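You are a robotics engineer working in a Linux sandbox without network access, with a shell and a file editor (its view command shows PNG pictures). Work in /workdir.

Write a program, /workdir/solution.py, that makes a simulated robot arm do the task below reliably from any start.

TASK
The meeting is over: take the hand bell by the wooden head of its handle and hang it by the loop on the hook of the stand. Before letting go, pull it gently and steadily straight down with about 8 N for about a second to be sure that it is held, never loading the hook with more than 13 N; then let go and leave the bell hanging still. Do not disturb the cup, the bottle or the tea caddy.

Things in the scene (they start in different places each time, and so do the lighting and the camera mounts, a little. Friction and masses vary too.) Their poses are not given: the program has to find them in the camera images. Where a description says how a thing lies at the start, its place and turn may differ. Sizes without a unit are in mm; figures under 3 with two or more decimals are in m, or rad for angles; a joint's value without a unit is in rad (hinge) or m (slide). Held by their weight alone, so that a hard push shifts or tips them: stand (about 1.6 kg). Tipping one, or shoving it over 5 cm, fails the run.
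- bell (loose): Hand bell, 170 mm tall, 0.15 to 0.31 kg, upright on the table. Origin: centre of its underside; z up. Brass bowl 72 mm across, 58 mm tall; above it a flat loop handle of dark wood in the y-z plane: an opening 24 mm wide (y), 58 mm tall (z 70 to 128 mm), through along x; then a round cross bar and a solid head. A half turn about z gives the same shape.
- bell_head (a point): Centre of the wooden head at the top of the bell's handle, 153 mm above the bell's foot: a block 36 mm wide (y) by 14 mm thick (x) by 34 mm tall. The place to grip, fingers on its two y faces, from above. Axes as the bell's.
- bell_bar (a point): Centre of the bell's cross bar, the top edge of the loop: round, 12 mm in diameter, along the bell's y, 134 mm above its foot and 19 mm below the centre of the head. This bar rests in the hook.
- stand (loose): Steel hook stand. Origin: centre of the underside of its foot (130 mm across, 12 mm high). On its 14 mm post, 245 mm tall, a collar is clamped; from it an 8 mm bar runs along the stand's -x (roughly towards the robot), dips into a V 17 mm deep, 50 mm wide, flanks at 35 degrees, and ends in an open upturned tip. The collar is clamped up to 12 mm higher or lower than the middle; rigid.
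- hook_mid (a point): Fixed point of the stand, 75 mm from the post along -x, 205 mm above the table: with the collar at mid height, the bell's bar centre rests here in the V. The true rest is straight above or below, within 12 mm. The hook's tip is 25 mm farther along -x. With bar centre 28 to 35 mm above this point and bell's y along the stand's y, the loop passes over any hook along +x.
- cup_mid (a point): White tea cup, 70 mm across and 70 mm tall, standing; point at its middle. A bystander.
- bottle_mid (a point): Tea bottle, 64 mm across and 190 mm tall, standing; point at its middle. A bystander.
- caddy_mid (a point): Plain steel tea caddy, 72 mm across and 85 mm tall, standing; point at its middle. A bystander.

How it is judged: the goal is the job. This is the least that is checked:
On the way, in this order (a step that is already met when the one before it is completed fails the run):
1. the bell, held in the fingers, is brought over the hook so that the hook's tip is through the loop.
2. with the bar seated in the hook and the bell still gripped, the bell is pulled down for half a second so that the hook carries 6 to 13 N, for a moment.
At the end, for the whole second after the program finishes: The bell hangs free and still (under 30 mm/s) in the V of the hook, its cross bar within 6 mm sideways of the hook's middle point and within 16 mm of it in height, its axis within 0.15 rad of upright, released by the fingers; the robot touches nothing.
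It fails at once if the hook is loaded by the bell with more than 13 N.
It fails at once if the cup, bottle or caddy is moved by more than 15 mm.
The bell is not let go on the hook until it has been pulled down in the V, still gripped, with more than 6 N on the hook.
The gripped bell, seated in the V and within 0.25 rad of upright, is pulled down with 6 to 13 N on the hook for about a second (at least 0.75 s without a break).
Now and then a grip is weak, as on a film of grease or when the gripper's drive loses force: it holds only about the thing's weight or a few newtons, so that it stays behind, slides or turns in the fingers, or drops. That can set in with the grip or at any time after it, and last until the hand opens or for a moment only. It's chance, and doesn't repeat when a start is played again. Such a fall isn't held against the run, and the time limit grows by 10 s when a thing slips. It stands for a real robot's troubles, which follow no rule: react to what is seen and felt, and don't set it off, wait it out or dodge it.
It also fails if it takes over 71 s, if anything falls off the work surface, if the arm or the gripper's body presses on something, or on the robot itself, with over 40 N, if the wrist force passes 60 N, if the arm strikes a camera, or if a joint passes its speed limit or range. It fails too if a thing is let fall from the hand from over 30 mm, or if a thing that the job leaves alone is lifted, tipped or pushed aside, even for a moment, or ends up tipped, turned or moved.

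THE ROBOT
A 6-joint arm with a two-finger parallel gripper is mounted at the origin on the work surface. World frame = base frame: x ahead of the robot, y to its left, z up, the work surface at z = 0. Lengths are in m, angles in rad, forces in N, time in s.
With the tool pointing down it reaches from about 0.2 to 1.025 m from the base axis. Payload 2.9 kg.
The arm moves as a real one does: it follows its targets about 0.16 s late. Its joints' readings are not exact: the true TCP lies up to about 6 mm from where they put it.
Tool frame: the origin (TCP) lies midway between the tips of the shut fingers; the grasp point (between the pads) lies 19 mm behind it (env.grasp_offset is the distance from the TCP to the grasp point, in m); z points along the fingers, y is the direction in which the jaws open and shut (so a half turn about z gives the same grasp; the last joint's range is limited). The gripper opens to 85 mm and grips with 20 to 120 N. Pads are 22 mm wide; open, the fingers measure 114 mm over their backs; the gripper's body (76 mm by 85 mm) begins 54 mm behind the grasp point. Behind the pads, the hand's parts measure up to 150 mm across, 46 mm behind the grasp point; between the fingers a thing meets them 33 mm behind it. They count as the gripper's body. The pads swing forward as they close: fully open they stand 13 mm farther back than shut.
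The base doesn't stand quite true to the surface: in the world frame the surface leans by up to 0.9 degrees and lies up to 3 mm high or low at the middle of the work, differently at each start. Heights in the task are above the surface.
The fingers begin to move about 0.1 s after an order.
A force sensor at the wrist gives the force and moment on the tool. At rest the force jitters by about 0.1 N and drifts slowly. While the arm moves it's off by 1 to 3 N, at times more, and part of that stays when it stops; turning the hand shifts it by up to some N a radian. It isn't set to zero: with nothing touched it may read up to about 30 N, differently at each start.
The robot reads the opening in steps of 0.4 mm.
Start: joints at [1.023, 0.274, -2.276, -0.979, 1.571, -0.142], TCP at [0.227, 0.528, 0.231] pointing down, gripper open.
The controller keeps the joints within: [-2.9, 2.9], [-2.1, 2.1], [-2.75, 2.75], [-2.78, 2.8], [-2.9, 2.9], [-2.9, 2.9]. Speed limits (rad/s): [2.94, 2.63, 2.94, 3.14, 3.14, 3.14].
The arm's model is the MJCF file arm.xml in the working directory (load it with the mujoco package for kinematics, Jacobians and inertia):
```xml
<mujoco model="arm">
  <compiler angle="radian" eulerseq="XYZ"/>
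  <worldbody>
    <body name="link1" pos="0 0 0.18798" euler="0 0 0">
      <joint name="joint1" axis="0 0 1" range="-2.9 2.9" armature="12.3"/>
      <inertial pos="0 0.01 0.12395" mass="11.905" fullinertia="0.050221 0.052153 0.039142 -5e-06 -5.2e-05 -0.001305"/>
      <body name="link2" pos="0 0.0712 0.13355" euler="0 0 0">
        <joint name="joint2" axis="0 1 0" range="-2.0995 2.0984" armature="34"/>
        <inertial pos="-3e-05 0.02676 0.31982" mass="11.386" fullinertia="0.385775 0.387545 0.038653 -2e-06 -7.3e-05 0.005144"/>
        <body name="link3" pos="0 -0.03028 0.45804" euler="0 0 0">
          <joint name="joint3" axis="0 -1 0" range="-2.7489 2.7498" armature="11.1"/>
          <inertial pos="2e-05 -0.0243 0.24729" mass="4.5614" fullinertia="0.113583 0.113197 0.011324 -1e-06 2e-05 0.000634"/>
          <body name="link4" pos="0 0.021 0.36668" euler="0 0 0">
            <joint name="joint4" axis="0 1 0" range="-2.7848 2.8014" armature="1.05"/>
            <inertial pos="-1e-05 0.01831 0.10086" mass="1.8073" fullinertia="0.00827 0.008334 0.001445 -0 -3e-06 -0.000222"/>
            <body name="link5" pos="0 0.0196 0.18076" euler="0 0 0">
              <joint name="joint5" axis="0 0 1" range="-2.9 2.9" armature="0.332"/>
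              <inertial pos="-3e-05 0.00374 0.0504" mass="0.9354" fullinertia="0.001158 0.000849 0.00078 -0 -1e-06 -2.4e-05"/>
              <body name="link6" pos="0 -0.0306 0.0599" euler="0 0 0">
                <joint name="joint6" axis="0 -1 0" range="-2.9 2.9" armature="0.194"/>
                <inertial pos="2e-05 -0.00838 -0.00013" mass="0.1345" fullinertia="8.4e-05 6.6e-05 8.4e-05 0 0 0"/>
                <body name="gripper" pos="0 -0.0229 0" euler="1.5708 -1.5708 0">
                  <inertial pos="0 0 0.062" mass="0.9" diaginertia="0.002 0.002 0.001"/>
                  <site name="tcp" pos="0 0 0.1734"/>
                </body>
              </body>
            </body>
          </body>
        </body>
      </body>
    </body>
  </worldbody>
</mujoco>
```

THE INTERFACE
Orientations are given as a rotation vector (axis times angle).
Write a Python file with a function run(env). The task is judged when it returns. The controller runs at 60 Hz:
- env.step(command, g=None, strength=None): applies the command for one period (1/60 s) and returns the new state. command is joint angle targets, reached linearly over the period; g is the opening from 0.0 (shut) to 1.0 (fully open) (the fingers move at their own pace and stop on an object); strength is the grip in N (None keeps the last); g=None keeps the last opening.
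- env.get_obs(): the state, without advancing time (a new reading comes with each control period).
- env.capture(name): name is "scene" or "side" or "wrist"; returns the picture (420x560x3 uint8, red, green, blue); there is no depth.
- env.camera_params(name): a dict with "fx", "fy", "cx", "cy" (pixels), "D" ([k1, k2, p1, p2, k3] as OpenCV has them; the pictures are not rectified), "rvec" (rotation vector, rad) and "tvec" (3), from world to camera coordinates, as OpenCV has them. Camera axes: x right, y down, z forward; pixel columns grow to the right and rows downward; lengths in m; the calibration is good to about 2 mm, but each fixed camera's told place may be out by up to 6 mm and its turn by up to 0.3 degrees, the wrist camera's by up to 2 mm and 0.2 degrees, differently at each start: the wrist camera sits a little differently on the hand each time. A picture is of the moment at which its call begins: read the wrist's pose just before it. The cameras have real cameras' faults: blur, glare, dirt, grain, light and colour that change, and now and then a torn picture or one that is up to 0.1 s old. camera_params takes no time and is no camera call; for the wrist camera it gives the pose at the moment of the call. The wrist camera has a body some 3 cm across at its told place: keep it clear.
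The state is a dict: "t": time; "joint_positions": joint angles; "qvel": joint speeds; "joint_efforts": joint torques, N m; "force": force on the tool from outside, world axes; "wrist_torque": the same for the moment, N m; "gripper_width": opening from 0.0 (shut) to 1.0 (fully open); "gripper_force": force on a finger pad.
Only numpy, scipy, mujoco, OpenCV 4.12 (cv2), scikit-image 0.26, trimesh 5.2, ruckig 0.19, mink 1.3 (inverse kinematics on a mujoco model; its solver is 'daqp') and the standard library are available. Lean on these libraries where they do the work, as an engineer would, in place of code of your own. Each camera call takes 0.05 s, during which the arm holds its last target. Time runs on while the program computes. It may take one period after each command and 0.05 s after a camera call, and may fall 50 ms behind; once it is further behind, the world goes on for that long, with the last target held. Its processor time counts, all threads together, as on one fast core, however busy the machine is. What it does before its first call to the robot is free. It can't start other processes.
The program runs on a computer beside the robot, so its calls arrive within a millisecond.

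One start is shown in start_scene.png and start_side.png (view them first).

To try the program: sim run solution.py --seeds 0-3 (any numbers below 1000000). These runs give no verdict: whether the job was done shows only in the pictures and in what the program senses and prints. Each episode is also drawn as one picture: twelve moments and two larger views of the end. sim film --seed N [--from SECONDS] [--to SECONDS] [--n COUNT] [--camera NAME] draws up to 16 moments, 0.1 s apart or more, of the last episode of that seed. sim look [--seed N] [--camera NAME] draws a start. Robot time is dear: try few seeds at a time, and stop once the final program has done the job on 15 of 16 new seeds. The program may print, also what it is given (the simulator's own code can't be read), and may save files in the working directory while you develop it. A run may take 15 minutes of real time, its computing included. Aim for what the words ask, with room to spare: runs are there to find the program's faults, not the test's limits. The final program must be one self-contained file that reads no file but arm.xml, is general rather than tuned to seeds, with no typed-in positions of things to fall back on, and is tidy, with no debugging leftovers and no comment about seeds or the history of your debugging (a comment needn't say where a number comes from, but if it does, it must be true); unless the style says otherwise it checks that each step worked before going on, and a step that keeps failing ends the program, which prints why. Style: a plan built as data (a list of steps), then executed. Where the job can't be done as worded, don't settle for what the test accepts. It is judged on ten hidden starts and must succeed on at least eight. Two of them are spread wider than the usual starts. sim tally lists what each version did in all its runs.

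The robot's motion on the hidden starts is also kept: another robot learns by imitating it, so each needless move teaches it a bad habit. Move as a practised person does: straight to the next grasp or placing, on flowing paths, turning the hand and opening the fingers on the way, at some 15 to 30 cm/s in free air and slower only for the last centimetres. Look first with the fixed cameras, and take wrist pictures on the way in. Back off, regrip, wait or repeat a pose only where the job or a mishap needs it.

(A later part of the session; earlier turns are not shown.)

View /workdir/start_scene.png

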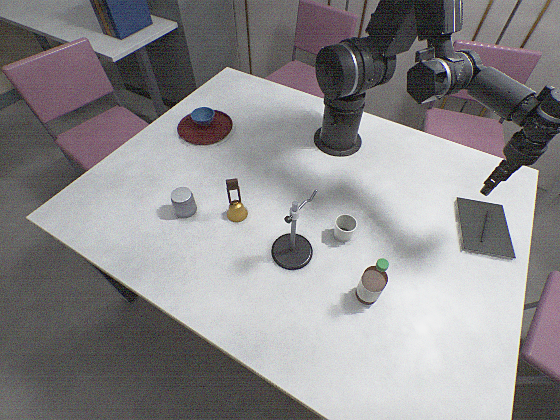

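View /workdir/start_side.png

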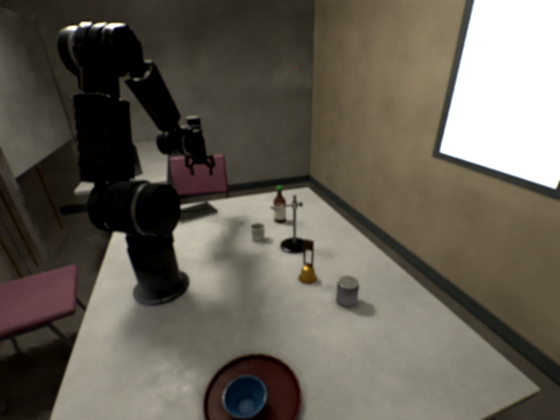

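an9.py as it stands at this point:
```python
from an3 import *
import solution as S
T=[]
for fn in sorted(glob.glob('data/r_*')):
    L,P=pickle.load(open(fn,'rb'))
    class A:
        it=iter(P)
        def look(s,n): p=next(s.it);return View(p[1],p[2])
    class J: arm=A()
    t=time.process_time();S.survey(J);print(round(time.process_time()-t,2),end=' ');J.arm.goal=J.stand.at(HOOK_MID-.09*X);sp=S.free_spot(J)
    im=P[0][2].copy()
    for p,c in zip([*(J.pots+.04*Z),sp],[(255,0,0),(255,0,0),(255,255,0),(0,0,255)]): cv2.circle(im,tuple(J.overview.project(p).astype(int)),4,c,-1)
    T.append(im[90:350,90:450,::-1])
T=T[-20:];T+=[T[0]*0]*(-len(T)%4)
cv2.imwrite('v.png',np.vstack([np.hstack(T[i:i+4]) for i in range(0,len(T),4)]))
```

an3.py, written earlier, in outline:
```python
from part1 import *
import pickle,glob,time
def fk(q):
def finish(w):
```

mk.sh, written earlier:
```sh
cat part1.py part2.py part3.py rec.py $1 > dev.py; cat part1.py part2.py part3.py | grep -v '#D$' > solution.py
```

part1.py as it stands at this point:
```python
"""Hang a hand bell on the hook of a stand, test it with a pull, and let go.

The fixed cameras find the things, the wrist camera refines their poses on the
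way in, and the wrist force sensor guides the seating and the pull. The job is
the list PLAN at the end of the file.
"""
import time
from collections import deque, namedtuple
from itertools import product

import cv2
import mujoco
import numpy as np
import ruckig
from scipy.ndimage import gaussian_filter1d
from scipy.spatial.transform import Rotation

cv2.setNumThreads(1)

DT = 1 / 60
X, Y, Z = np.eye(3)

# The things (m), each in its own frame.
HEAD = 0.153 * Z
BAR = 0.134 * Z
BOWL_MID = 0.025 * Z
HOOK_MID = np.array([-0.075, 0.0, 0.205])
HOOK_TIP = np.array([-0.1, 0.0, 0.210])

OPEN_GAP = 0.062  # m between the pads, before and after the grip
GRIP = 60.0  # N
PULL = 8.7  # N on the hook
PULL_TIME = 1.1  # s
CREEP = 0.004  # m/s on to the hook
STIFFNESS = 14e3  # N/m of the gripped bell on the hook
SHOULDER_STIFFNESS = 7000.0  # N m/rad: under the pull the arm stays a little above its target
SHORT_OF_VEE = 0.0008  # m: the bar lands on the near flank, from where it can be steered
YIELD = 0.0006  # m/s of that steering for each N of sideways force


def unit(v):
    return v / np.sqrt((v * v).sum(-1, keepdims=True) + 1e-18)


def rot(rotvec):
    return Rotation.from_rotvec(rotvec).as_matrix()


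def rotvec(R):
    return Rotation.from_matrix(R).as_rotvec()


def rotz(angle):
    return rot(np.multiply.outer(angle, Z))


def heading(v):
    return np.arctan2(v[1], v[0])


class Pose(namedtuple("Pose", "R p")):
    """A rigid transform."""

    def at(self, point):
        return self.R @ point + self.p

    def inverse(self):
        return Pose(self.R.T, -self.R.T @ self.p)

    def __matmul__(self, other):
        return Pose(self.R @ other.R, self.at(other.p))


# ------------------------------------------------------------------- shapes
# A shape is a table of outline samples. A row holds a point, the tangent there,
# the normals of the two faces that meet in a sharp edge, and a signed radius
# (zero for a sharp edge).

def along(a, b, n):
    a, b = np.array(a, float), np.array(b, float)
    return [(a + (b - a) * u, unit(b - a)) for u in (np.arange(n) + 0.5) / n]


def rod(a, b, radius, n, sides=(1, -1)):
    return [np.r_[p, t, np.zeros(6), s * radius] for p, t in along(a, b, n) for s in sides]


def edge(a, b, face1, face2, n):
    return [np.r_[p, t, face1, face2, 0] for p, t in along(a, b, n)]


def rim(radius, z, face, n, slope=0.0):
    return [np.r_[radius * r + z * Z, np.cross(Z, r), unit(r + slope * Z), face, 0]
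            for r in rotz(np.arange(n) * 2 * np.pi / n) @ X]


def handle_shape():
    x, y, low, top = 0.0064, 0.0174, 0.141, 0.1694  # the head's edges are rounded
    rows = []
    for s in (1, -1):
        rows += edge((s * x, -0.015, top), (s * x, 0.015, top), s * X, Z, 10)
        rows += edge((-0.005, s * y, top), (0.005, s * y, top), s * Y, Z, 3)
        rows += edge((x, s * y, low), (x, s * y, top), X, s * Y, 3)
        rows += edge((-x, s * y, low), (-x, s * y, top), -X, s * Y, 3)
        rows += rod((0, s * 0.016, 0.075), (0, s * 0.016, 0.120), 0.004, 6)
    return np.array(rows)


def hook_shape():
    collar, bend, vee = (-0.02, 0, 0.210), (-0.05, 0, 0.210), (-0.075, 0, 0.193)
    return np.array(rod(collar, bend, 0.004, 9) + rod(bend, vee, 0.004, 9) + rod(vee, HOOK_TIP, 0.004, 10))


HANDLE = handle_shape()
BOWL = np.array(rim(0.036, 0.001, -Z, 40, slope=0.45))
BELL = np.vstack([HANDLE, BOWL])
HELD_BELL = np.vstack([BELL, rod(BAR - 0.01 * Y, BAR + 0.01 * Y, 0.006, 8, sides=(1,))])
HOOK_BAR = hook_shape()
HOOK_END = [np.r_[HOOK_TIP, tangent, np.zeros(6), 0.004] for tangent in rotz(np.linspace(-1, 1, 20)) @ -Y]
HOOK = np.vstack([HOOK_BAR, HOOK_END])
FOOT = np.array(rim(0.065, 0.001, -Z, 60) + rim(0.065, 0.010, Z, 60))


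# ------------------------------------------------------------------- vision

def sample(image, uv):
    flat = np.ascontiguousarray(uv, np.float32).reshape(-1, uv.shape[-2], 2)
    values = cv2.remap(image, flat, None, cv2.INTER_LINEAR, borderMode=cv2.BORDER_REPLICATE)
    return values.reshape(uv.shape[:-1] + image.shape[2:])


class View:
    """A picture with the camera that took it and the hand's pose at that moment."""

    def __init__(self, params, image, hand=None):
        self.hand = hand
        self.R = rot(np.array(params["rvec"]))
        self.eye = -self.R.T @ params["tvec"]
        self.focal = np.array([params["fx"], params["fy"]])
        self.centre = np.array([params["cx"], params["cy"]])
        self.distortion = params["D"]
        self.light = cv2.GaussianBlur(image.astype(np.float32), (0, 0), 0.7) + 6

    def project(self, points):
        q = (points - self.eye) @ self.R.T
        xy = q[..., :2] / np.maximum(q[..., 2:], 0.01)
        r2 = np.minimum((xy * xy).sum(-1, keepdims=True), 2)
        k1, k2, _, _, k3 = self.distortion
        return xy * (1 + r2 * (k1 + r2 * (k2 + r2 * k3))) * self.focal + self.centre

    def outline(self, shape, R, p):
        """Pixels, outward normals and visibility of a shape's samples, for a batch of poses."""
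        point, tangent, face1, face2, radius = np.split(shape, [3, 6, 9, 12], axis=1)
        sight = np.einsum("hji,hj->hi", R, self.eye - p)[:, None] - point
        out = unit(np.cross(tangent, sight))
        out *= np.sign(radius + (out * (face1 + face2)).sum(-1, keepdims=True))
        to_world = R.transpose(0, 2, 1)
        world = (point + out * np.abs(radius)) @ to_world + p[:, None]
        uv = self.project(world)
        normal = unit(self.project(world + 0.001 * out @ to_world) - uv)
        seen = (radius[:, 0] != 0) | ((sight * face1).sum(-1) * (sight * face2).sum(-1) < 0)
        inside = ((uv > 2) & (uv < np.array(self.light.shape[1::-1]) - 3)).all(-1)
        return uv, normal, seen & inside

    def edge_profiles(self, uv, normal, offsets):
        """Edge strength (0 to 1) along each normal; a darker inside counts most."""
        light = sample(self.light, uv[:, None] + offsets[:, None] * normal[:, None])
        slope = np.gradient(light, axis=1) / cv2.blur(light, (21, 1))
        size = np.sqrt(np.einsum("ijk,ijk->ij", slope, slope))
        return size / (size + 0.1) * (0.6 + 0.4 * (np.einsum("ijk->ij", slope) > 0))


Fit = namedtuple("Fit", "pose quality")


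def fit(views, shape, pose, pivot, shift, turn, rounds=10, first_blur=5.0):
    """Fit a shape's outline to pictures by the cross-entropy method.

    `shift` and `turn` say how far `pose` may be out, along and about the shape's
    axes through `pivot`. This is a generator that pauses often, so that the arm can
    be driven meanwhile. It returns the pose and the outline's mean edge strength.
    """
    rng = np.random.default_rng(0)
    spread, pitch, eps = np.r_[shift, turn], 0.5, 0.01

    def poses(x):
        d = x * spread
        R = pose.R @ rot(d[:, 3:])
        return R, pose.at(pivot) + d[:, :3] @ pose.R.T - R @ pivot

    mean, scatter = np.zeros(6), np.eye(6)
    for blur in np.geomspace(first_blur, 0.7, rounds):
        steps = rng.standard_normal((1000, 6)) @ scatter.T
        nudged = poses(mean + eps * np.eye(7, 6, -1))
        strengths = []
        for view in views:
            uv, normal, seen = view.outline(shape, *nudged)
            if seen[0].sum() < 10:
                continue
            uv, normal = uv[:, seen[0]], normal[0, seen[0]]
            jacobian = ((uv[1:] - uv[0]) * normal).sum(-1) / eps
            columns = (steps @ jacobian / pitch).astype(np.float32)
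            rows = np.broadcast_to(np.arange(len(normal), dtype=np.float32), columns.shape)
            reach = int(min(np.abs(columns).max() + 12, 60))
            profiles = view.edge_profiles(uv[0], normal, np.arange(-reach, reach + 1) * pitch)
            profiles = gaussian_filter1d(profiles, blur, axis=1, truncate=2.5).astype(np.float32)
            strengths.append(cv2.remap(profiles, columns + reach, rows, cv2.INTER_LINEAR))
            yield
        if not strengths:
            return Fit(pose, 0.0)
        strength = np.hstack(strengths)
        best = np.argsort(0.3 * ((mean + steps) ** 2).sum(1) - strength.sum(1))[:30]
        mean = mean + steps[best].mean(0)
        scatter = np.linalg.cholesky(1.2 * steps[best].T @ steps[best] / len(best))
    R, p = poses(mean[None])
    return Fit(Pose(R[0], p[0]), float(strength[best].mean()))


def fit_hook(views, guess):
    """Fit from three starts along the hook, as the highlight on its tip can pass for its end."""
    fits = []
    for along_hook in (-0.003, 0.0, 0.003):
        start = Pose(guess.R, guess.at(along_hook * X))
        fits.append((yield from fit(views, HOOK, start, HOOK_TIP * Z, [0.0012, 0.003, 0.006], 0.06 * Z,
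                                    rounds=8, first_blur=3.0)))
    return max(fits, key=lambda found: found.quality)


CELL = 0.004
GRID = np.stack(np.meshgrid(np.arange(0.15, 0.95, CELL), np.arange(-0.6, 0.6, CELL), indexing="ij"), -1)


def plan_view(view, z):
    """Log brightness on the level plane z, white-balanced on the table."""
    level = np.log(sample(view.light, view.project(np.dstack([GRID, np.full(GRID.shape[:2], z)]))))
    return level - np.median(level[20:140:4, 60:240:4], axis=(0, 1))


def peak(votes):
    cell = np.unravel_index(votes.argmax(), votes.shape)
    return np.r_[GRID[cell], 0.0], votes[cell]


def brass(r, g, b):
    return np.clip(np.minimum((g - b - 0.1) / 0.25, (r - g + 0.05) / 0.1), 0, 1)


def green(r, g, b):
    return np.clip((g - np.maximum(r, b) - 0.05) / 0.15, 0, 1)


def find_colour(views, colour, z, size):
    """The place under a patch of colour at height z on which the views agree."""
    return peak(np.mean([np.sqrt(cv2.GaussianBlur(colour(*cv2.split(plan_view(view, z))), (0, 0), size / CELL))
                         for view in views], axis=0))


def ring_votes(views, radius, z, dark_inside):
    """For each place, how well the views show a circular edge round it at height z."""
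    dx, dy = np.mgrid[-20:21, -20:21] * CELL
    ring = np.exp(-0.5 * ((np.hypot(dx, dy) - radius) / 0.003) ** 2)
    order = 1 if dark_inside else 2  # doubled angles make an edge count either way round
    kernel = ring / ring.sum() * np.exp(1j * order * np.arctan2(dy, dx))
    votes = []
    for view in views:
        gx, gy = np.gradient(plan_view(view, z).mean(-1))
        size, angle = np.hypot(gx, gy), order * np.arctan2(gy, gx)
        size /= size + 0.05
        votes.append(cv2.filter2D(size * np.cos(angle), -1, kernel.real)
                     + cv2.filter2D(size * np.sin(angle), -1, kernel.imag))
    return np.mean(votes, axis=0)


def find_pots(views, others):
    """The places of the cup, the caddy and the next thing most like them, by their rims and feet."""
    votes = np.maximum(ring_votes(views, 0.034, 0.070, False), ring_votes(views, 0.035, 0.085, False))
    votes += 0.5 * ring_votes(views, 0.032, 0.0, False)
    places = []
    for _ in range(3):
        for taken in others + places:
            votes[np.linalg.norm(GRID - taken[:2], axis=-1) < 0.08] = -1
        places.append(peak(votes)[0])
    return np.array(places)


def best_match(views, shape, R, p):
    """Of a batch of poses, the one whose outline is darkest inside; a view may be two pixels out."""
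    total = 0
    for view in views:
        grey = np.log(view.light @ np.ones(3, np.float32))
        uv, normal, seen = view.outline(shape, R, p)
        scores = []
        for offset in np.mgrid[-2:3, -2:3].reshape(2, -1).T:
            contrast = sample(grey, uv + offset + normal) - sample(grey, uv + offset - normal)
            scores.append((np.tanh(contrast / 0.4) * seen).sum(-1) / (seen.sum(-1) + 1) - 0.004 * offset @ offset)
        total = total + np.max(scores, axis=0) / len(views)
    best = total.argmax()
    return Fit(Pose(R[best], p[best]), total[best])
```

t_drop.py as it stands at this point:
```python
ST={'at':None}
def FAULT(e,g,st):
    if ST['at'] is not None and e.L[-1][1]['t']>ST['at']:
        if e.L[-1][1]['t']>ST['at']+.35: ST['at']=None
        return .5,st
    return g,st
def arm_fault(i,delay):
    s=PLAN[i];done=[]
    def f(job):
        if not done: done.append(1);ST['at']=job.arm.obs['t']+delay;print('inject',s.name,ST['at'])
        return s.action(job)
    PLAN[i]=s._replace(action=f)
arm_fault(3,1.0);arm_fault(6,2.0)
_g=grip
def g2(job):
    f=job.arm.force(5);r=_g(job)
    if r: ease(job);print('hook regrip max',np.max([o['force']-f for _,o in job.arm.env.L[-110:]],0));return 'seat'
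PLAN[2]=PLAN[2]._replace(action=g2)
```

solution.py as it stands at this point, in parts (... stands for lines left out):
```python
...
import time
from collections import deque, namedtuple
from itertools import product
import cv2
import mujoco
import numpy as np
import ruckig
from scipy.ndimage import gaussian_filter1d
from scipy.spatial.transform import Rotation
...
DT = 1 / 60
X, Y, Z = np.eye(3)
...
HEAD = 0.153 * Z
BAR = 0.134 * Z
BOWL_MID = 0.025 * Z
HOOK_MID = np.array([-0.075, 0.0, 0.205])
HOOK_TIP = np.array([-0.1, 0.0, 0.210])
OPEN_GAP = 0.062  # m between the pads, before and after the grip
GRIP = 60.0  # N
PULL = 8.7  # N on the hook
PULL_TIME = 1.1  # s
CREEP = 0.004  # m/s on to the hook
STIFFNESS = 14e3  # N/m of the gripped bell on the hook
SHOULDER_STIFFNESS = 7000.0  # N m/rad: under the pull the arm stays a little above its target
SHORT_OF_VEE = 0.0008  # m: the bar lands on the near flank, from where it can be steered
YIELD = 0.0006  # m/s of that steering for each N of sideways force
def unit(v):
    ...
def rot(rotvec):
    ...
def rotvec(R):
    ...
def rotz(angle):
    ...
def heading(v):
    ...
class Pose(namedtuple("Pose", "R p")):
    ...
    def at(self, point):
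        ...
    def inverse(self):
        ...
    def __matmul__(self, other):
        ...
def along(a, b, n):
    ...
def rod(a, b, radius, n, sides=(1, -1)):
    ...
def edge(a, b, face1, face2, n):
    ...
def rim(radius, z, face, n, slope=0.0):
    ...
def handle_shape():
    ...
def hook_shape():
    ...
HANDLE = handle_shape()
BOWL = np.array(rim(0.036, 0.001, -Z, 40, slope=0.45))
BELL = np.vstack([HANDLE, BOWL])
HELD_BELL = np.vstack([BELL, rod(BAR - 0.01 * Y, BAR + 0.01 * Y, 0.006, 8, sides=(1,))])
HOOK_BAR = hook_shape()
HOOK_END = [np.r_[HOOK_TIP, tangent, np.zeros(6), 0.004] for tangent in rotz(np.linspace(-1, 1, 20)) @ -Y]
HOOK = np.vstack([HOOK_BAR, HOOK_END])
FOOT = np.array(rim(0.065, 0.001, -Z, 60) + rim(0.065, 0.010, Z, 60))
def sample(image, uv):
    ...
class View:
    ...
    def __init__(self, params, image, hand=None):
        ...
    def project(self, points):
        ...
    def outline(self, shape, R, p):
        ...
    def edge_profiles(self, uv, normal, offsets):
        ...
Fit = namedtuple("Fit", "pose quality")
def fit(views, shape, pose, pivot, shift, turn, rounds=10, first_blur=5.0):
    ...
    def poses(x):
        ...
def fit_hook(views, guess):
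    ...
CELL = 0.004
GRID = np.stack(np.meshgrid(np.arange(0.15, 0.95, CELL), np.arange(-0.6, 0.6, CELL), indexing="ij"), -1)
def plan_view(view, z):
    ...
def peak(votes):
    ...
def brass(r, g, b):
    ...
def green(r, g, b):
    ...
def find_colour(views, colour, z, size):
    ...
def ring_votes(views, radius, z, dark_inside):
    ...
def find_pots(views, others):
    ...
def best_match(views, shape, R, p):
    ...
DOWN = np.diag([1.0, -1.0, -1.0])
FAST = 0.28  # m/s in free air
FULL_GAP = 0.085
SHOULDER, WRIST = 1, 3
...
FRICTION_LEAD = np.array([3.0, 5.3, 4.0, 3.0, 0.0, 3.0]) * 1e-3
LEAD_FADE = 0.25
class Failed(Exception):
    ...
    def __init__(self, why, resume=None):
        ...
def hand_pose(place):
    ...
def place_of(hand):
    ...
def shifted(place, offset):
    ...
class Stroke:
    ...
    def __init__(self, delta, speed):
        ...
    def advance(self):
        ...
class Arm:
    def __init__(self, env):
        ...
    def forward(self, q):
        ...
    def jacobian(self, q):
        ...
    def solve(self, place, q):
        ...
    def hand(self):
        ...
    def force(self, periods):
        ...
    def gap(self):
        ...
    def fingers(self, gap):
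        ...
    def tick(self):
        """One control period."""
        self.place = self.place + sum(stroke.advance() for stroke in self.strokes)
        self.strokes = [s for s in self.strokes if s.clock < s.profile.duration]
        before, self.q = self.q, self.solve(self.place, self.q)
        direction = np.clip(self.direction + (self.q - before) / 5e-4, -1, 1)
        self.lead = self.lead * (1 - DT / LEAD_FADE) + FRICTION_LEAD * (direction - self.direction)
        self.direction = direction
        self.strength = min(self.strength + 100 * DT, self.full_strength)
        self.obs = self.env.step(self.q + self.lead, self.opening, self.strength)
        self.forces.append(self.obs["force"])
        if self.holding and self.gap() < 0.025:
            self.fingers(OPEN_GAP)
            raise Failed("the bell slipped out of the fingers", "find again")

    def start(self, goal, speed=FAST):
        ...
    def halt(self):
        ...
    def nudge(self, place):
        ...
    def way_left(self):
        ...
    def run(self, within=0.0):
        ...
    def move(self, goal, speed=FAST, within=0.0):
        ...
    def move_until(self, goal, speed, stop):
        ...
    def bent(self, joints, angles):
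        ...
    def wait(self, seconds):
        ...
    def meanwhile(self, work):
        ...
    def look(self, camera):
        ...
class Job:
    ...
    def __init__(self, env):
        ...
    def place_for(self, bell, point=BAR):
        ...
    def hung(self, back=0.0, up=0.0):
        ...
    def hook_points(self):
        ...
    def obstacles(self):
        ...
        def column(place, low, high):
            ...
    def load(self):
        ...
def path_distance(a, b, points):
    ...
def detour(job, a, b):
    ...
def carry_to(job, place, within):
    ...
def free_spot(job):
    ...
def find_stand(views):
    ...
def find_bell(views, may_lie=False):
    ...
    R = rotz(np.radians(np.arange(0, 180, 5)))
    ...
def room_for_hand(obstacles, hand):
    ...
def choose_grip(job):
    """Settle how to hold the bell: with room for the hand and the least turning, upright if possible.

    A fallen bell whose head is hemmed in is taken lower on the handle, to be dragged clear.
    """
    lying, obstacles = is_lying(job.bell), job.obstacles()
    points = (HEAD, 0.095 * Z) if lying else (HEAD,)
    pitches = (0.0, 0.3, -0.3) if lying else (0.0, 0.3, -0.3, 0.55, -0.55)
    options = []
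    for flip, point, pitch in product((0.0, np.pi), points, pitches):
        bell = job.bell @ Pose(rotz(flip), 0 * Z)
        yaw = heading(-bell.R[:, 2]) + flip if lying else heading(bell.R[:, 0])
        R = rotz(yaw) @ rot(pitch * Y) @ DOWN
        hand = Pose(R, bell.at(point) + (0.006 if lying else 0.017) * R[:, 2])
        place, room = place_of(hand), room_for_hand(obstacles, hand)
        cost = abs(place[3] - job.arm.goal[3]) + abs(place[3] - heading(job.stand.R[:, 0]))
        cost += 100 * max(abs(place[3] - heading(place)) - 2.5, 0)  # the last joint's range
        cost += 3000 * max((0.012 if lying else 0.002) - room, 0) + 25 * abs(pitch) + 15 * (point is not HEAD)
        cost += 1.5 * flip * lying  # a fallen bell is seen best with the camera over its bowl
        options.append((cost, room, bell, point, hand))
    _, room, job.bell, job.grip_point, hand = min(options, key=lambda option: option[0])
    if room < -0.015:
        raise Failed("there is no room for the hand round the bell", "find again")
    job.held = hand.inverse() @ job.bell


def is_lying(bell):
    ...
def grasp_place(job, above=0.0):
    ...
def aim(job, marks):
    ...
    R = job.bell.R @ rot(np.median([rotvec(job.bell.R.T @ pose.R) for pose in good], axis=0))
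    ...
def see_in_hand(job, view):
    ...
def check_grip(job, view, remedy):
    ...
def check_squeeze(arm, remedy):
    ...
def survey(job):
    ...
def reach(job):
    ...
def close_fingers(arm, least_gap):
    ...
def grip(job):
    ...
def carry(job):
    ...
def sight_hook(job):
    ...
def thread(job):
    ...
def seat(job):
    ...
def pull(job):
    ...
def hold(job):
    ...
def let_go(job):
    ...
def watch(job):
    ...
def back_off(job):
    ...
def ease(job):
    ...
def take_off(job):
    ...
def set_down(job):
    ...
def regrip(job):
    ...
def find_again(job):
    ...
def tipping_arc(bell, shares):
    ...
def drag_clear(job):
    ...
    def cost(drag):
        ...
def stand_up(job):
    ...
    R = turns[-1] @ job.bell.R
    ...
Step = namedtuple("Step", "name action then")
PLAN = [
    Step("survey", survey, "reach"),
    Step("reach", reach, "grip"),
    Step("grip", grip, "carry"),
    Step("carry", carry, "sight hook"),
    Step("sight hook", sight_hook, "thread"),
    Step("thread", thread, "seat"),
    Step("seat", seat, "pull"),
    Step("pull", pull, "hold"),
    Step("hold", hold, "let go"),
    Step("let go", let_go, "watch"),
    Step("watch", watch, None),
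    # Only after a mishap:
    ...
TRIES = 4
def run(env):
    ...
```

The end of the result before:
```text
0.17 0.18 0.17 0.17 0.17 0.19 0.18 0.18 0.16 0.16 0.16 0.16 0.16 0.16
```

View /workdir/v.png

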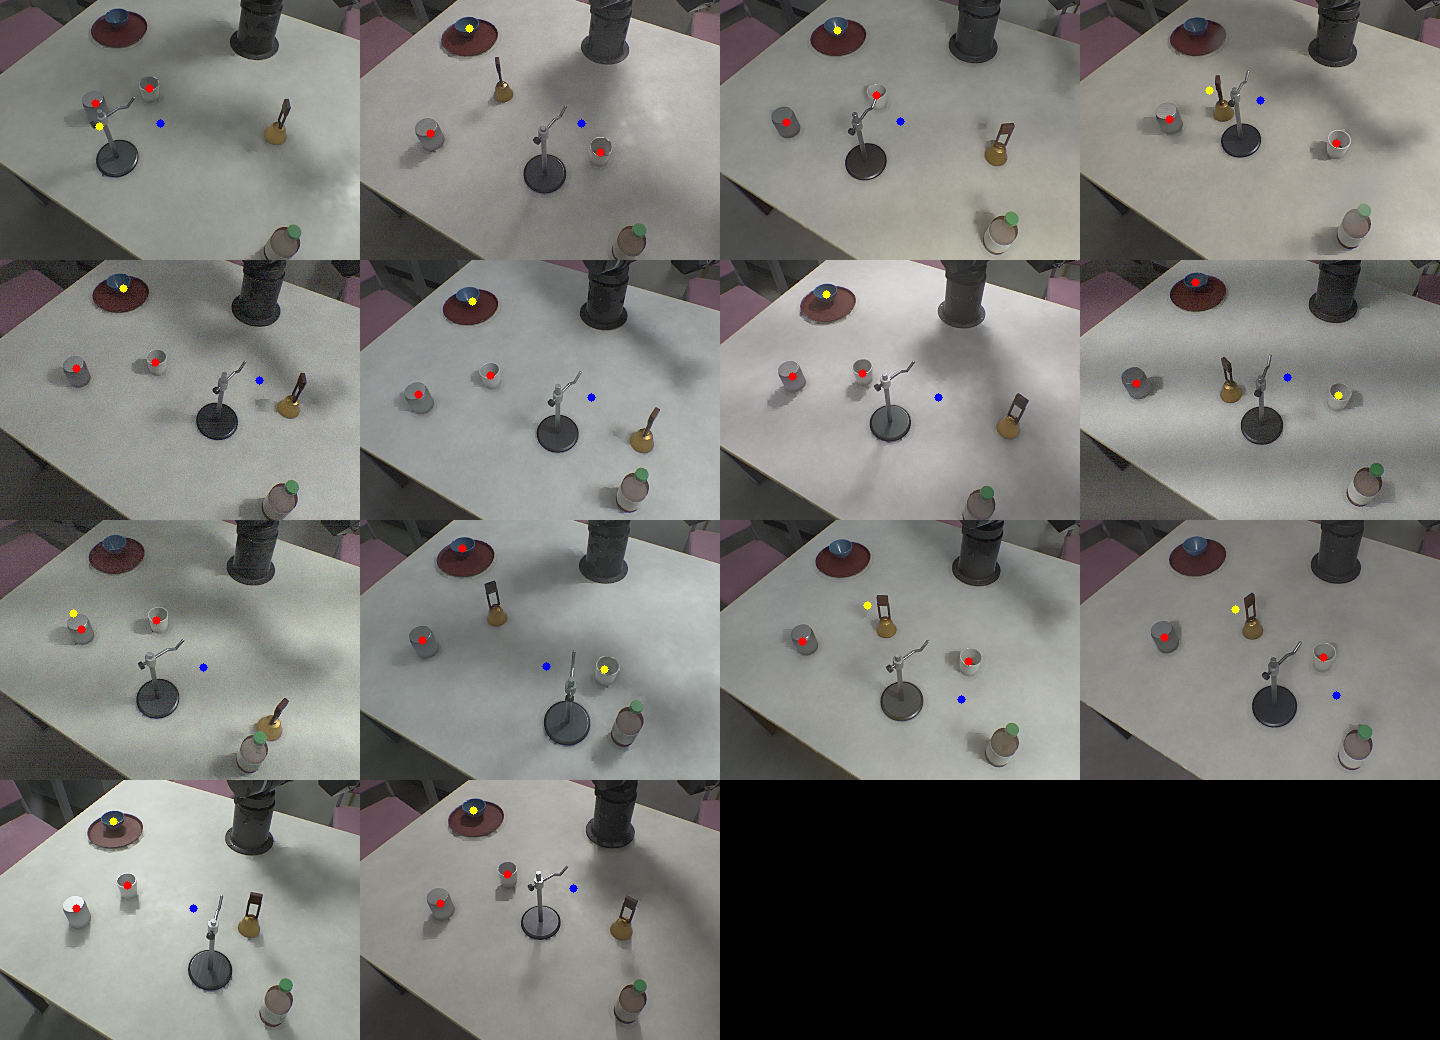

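```bash
cd /workdir; python - <<'E'
s=open('part1.py').read()
i=s.index('    votes = np.maximum(ring_votes');j=s.index('    places = []')
s=s[:i]+'''    above, aside = (np.maximum(ring_votes([view], 0.034, 0.070, False), ring_votes([view], 0.035, 0.085, False))
                    + 0.5 * ring_votes([view], 0.032, 0.0, False) for view in views)
    votes = above + np.minimum(above, aside)
'''+s[j:]
open('part1.py','w').write(s)
E
sed -i 's/arm_fault(6,2.0)/arm_fault(6,1.6)/; s/return .5,st/return ST.get("g",.5),st/' t_drop.py
cat >> t_drop.py <<'E'
_s=PLAN[6];dn=[]
def s2(job):
    if not dn:
        dn.append(1);job.free=job.arm.force(15);job.arm.move(job.place_for(job.hung(up=.012)),.05);job.arm.fingers(OPEN_GAP);job.arm.wait(.3);raise Failed('injected drop on hook','find again')
    return seat(job)
PLAN[6]=_s._replace(action=s2)
E
sh mk.sh t_drop.py; python an9.py; sim run dev.py --seeds 12-15 | grep -v -E ' (foot|bell) \[|drawn|survey'
```

View /workdir/v.png

```text
0.17 0.17 0.18 0.17 0.19 0.19 0.19 0.19 0.17 0.17 0.16 0.18 0.17 0.17 seed 12: stopped at 12.09 s: the force at the wrist passed 60 N (12.09 s, 0.1 s of it while the program computed)
  peaks (forces smoothed over 0.04 s; joint_speed as a share of its limit): {'wrist_N': 68.89, 'joint_speed': 0.57}
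  printed:
    find [ 562. -264.    0.] 0.87 0.82 [0. 0. 1.] [0. 0. 1.]
    choose 107.74 0.15 [ 0.56 -0.26  0.14  1.92  0.    0.  ]
    5.25 grip 37.26 19.68 [0.67 0.7  4.12]
    inject carry 6.25
    6.9 s, carry: the bell slipped out of the fingers
    find [ 630. -216.    0.] 0.85 0.65 [ 0.92 -0.35 -0.17] [-0.99  0.   -0.17]
    find [ 630. -216.    0.] 0.85 0.65 [ 0.92 -0.35 -0.17] [-0.99  0.   -0.17]
    choose 91.14 0.15 [ 0.75 -0.26  0.   -0.37  0.    0.  ]
seed 13: ran (36.99 s, 0.16 s of it while the program computed)
  peaks (forces smoothed over 0.04 s; joint_speed as a share of its limit): {'wrist_N': 6.92, 'joint_speed': 0.55}
  printed:
    find [502. 324.   0.] 0.93 0.72 [0. 0. 1.] [0. 0. 1.]
    choose 78.86 0.15 [0.5  0.32 0.14 1.48 0.   0.  ]
    3.41 grip 37.64 19.8 [-0.57 -0.06  3.37]
    inject carry 4.4083000000000006
    5.0 s, carry: the bell slipped out of the fingers
    find [390. 320.   0.] 0.97 0.65 [-0.7   0.7  -0.11] [-0.    0.99 -0.11]
    find [390. 320.   0.] 0.97 0.65 [-0.7   0.7  -0.11] [-0.    0.99 -0.11]
    choose 262.37 0.15 [ 0.3   0.41  0.01 -0.79  0.    0.  ]
    drag [0. 0. 0.] 0.0 0.0
    10.89 grip 13.31 26.23 [-0.31 -0.28  1.46]
    14.48 stood 13.69 6.0
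    choose 111.77 0.15 [0.45 0.29 0.14 0.82 0.   0.  ]
    find [446. 288.   0.] 0.94 0.78 [0. 0. 1.] [0. 0. 1.]
    find [446. 288.   0.] 0.94 0.78 [0. 0. 1.] [0. 0. 1.]
    choose 111.57 0.15 [0.45 0.29 0.14 0.79 0.   0.  ]
    20.01 grip 37.64 19.87 [-0.29  0.43  2.96]
    22.69 held [ 0.57  1.12 -0.03] [-0.33 -0.    2.94] 0.63 35.36 60.1
    22.84 hook [ 3.5  -1.92  6.35] 0.5
    24.3 s, seat: injected drop on hook
    choose -8.0 0.15 [ 0.52  0.1   0.2  -0.19  0.    0.  ]
    28.59 grip 35.74 20.1 [-1.97 -0.1   6.93]
    29.59 held [-0.21  1.19  2.01] [ 0.1  -0.08  2.06] 0.59 34.98 62.97
    hook regrip max [ 0.28179931  2.39601064 10.0897197 ]
    32.51 contact 2.32 [-0.74  0.45 -0.35]
    34.01 [ 0.21 -0.17  8.37]
    pulled for 1.1 s with 7.8 to 8.8 N on the hook
    35.64 still [0.1 0.2] [-0.46  0.39 -2.66] [-0.   -0.   -0.01] 0.62
    the bell hangs still on the hook
    tag 32420
seed 14: ran (44.91 s, 0.17 s of it while the program computed)
  peaks (forces smoothed over 0.04 s; joint_speed as a share of its limit): {'wrist_N': 45.68, 'joint_speed': 0.89}
  printed:
    find [ 574. -104.    0.] 0.94 0.63 [0. 0. 1.] [0. 0. 1.]
    choose 50.51 0.15 [ 0.57 -0.1   0.14 -0.35  0.    0.  ]
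    5.12 grip 36.5 19.56 [-0.07  0.04  3.22]
    inject carry 6.125
    6.7 s, sight hook: the bell slipped out of the fingers
    find [450.  32.   0.] 0.96 0.62 [ 0.1   0.98 -0.17] [-0.99  0.   -0.17]
    find [458.  32.   0.] 0.96 0.61 [ 0.05  0.98 -0.17] [-0.99  0.   -0.17]
    choose 27.35 0.1 [ 0.46  0.1   0.01 -1.62  0.    0.  ]
    drag [-112.58  -65.      0.  ] 0.29 2.61
    13.86 grip 38.78 20.25 [-0.12  0.76  2.54]
    find [410. -32.   0.] 0.94 0.66 [ 0.1   0.98 -0.17] [-0.99  0.   -0.17]
    find [410. -32.   0.] 0.94 0.65 [ 0.1   0.98 -0.17] [-0.99  0.   -0.17]
    choose 33.48 0.15 [ 0.42  0.09  0.   -1.68  0.    0.  ]
    drag [0. 0. 0.] 0.0 0.0
    22.58 grip 35.36 22.71 [-0.63  0.11  2.22]
    26.16 stood 35.74 6.94
    choose 89.05 0.15 [ 0.42 -0.1   0.14 -1.66  0.    0.  ]
    27.64 grip 35.74 18.61 [-0.97  0.12  7.02]
    30.92 held [0.22 0.62 1.26] [-0.18 -0.28  2.31] 0.62 34.98 59.49
    31.06 hook [-0.31 -8.62 12.01] 0.48
    32.5 s, seat: injected drop on hook
    choose -8.0 0.15 [0.54 0.01 0.21 0.28 0.   0.  ]
    36.76 grip 36.5 19.14 [ 0.5  -2.15  4.3 ]
    37.76 held [0.69 0.65 0.86] [0.53 0.15 1.67] 0.57 34.98 57.73
    hook regrip max [0.46990487 0.94741776 4.16999618]
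    40.16 contact 1.82 [-0.64  0.01  1.64]
    41.91 [0.58 0.98 8.28]
    pulled for 1.1 s with 7.9 to 8.9 N on the hook
    43.54 still [0.08 0.18] [ 0.17 -0.27 -0.09] [-0.01 -0.    0.  ] 0.59
    the bell hangs still on the hook
    tag 60180
seed 15: ran (10.87 s, 0.12 s of it while the program computed)
  peaks (forces smoothed over 0.04 s; joint_speed as a share of its limit): {'wrist_N': 13.3, 'joint_speed': 0.33}
  printed:
    find [454. 164.   0.] 0.93 0.76 [0. 0. 1.] [0. 0. 1.]
    choose 12.26 0.15 [ 0.46  0.16  0.14  1.75  0.55 -0.  ]
    4.02 grip 35.36 23.62 [0.33 0.03 1.25]
    inject carry 5.0167
    4.67 held [ 9.84 -1.12  1.2 ] [10.27  0.09  0.56] 0.64 34.98 61.99
    5.6 s, set down: the bell slipped out of the fingers
    find [458. 184.   0.] 0.95 0.39 [ 0.88 -0.45 -0.17] [-0.99  0.   -0.17]
    find [462. 184.   0.] 0.96 0.42 [ 0.88 -0.45 -0.17] [-0.99  0.   -0.17]
    choose -22.23 0.1 [0.53 0.15 0.01 2.67 0.3  0.  ]
    6.6 s, reach: there is no room for the hand round the bell
    find [462. 184.   0.] 0.96 0.41 [ 0.9  -0.4  -0.17] [-0.99  0.   -0.17]
    find [462. 184.   0.] 0.96 0.42 [ 0.88 -0.45 -0.17] [-0.99  0.   -0.17]
    choose -22.23 0.1 [0.53 0.15 0.01 2.67 0.3  0.  ]
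    7.5 s, reach: there is no room for the hand round the bell
    find [462. 184.   0.] 0.96 0.4 [ 0.88 -0.45 -0.17] [-0.99  0.   -0.17]
    find [462. 184.   0.] 0.96 0.41 [ 0.9  -0.4  -0.17] [-0.99  0.   -0.17]
    choose -21.93 0.1 [0.53 0.16 0.01 2.72 0.3  0.  ]
    8.5 s, reach: there is no room for the hand round the bell
    find [462. 184.   0.] 0.96 0.41 [ 0.9  -0.4  -0.17] [-0.99  0.   -0.17]
    find [462. 184.   0.] 0.96 0.42 [ 0.9  -0.4  -0.17] [-0.99  0.   -0.17]
    choose -21.93 0.1 [0.53 0.16 0.01 2.72 0.3  0.  ]
    9.5 s, reach: there is no room for the hand round the bell
    giving up: 'reach' keeps failing
    tag 46916
4 run
```

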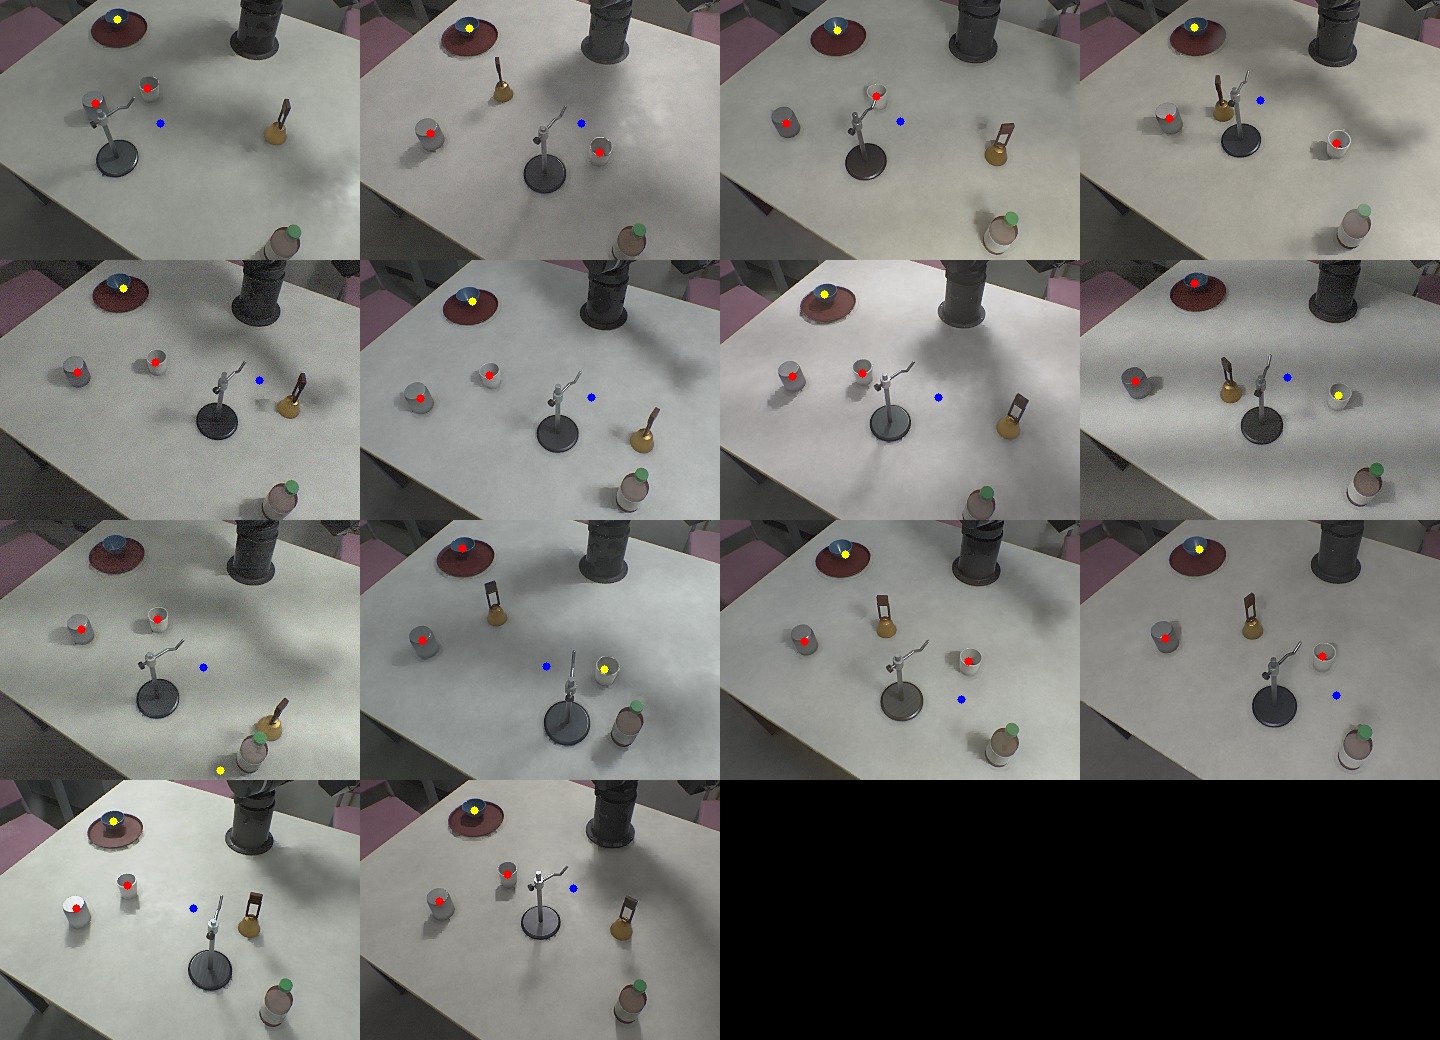

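```bash
cd /workdir; cat > an10.py <<'E'
from an3 import *
import solution as S
np.set_printoptions(precision=3)
L,P=pickle.load(open('data/r_60180.pkl','rb'))
F=np.array([o['force']-L[0][1]['force'] for _,o in L]);i=np.linalg.norm(F,axis=1).argmax()
for q,o in L[i-30:i+30:5]:print(o['t'],fk(q).p,fk(o['joint_positions']).p,o['force']-L[0][1]['force'],round(o['gripper_width']*85))
v=np.array([o['qvel'] for _,o in L]);i=abs(v).max(1).argmax();print(L[i][1]['t'],v[i],fk(L[i][0]).p,L[i][0])
L,P=pickle.load(open('data/r_46916.pkl','rb'))
class A:
    it=iter(P)
    def look(s,n): p=next(s.it);return View(p[1],p[2])
J=S.Job.__new__(S.Job);J.arm=A();S.survey(J);print(J.bell.p,heading(J.bell.R[:,0]),J.foot,J.bell.inverse().at(J.stand.at(HOOK_TIP)),J.bell.inverse().at(J.foot))
for fl in(0,np.pi):
  for p in(0,.15,.3,-.15,-.3):
    R=J.bell.R@rotz(fl)@rot(p*Y)@S.DOWN;print(fl,p,S.room_for_hand(J.obstacles(),Pose(R,J.bell.at(HEAD)+.017*R[:,2])))
cv2.imwrite('v.png',np.hstack([P[0][2],P[1][2],P[4][2]])[...,::-1])
E
python an10.py; ls -t data | head -5; sim film --seed 12 --from 10.5 --to 12.1 --n 8 --camera wrist; sim film --seed 14 --from 12 --to 23 --n 12 --camera wrist
```

View /workdir/v.png

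View /workdir/pics/part_4_12.png

```text
15.6917 [0.363 0.043 0.026] [0.417 0.047 0.026] [-0.046  0.462 -2.339] 39
15.775 [0.357 0.04  0.026] [0.419 0.043 0.025] [-0.152  0.713 -2.568] 39
15.8583 [0.353 0.038 0.026] [0.421 0.038 0.023] [ 0.482  0.472 -2.335] 39
15.9417 [0.353 0.037 0.024] [0.421 0.034 0.021] [-0.248  0.113 -1.373] 39
16.025 [0.354 0.036 0.021] [0.42  0.031 0.018] [0.036 0.654 0.092] 39
16.1083 [0.353 0.036 0.02 ] [0.42  0.03  0.016] [-2.424  8.384 41.563] 39
16.1917 [0.353 0.037 0.02 ] [0.42  0.03  0.015] [ 8.957  6.014 51.474] 39
16.275 [0.352 0.037 0.02 ] [0.419 0.03  0.014] [-1.087  0.542 -2.66 ] 40
16.3583 [0.352 0.037 0.02 ] [0.418 0.03  0.013] [ 0.138  0.418 -0.05 ] 52
16.4417 [0.352 0.037 0.02 ] [0.418 0.029 0.012] [0.292 0.084 0.103] 62
16.525 [0.35  0.037 0.024] [0.418 0.029 0.012] [0.184 0.257 0.066] 62
16.6083 [0.351 0.037 0.028] [0.417 0.029 0.011] [ 0.118  0.802 -0.061] 62
17.175 [-0.    -2.309 -0.001  2.51   0.     0.   ] [0.365 0.036 0.159] [-0.123  0.202 -2.812 -1.353  1.568  1.539]
[0.454 0.164 0.   ] 1.7453292519943295 [0.59  0.108 0.   ] [-0.025 -0.04   0.21 ] [-0.079 -0.124  0.   ]
0 0 -0.008
0 0.15 -0.007697374608147602
0 0.3 -0.0022054895253496454
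0 -0.15 -0.008
0 -0.3 -0.008
3.141592653589793 0 -0.008
3.141592653589793 0.15 -0.008
3.141592653589793 0.3 -0.008
3.141592653589793 -0.15 -0.007697374608147602
3.141592653589793 -0.3 -0.0022054895253496463
r_60180.pkl
r_32420.pkl
r_46916.pkl
r_01559.pkl
r_98543.pkl
picture: /workdir/pics/part_4_12.png
picture: /workdir/pics/part_5_14.png
```

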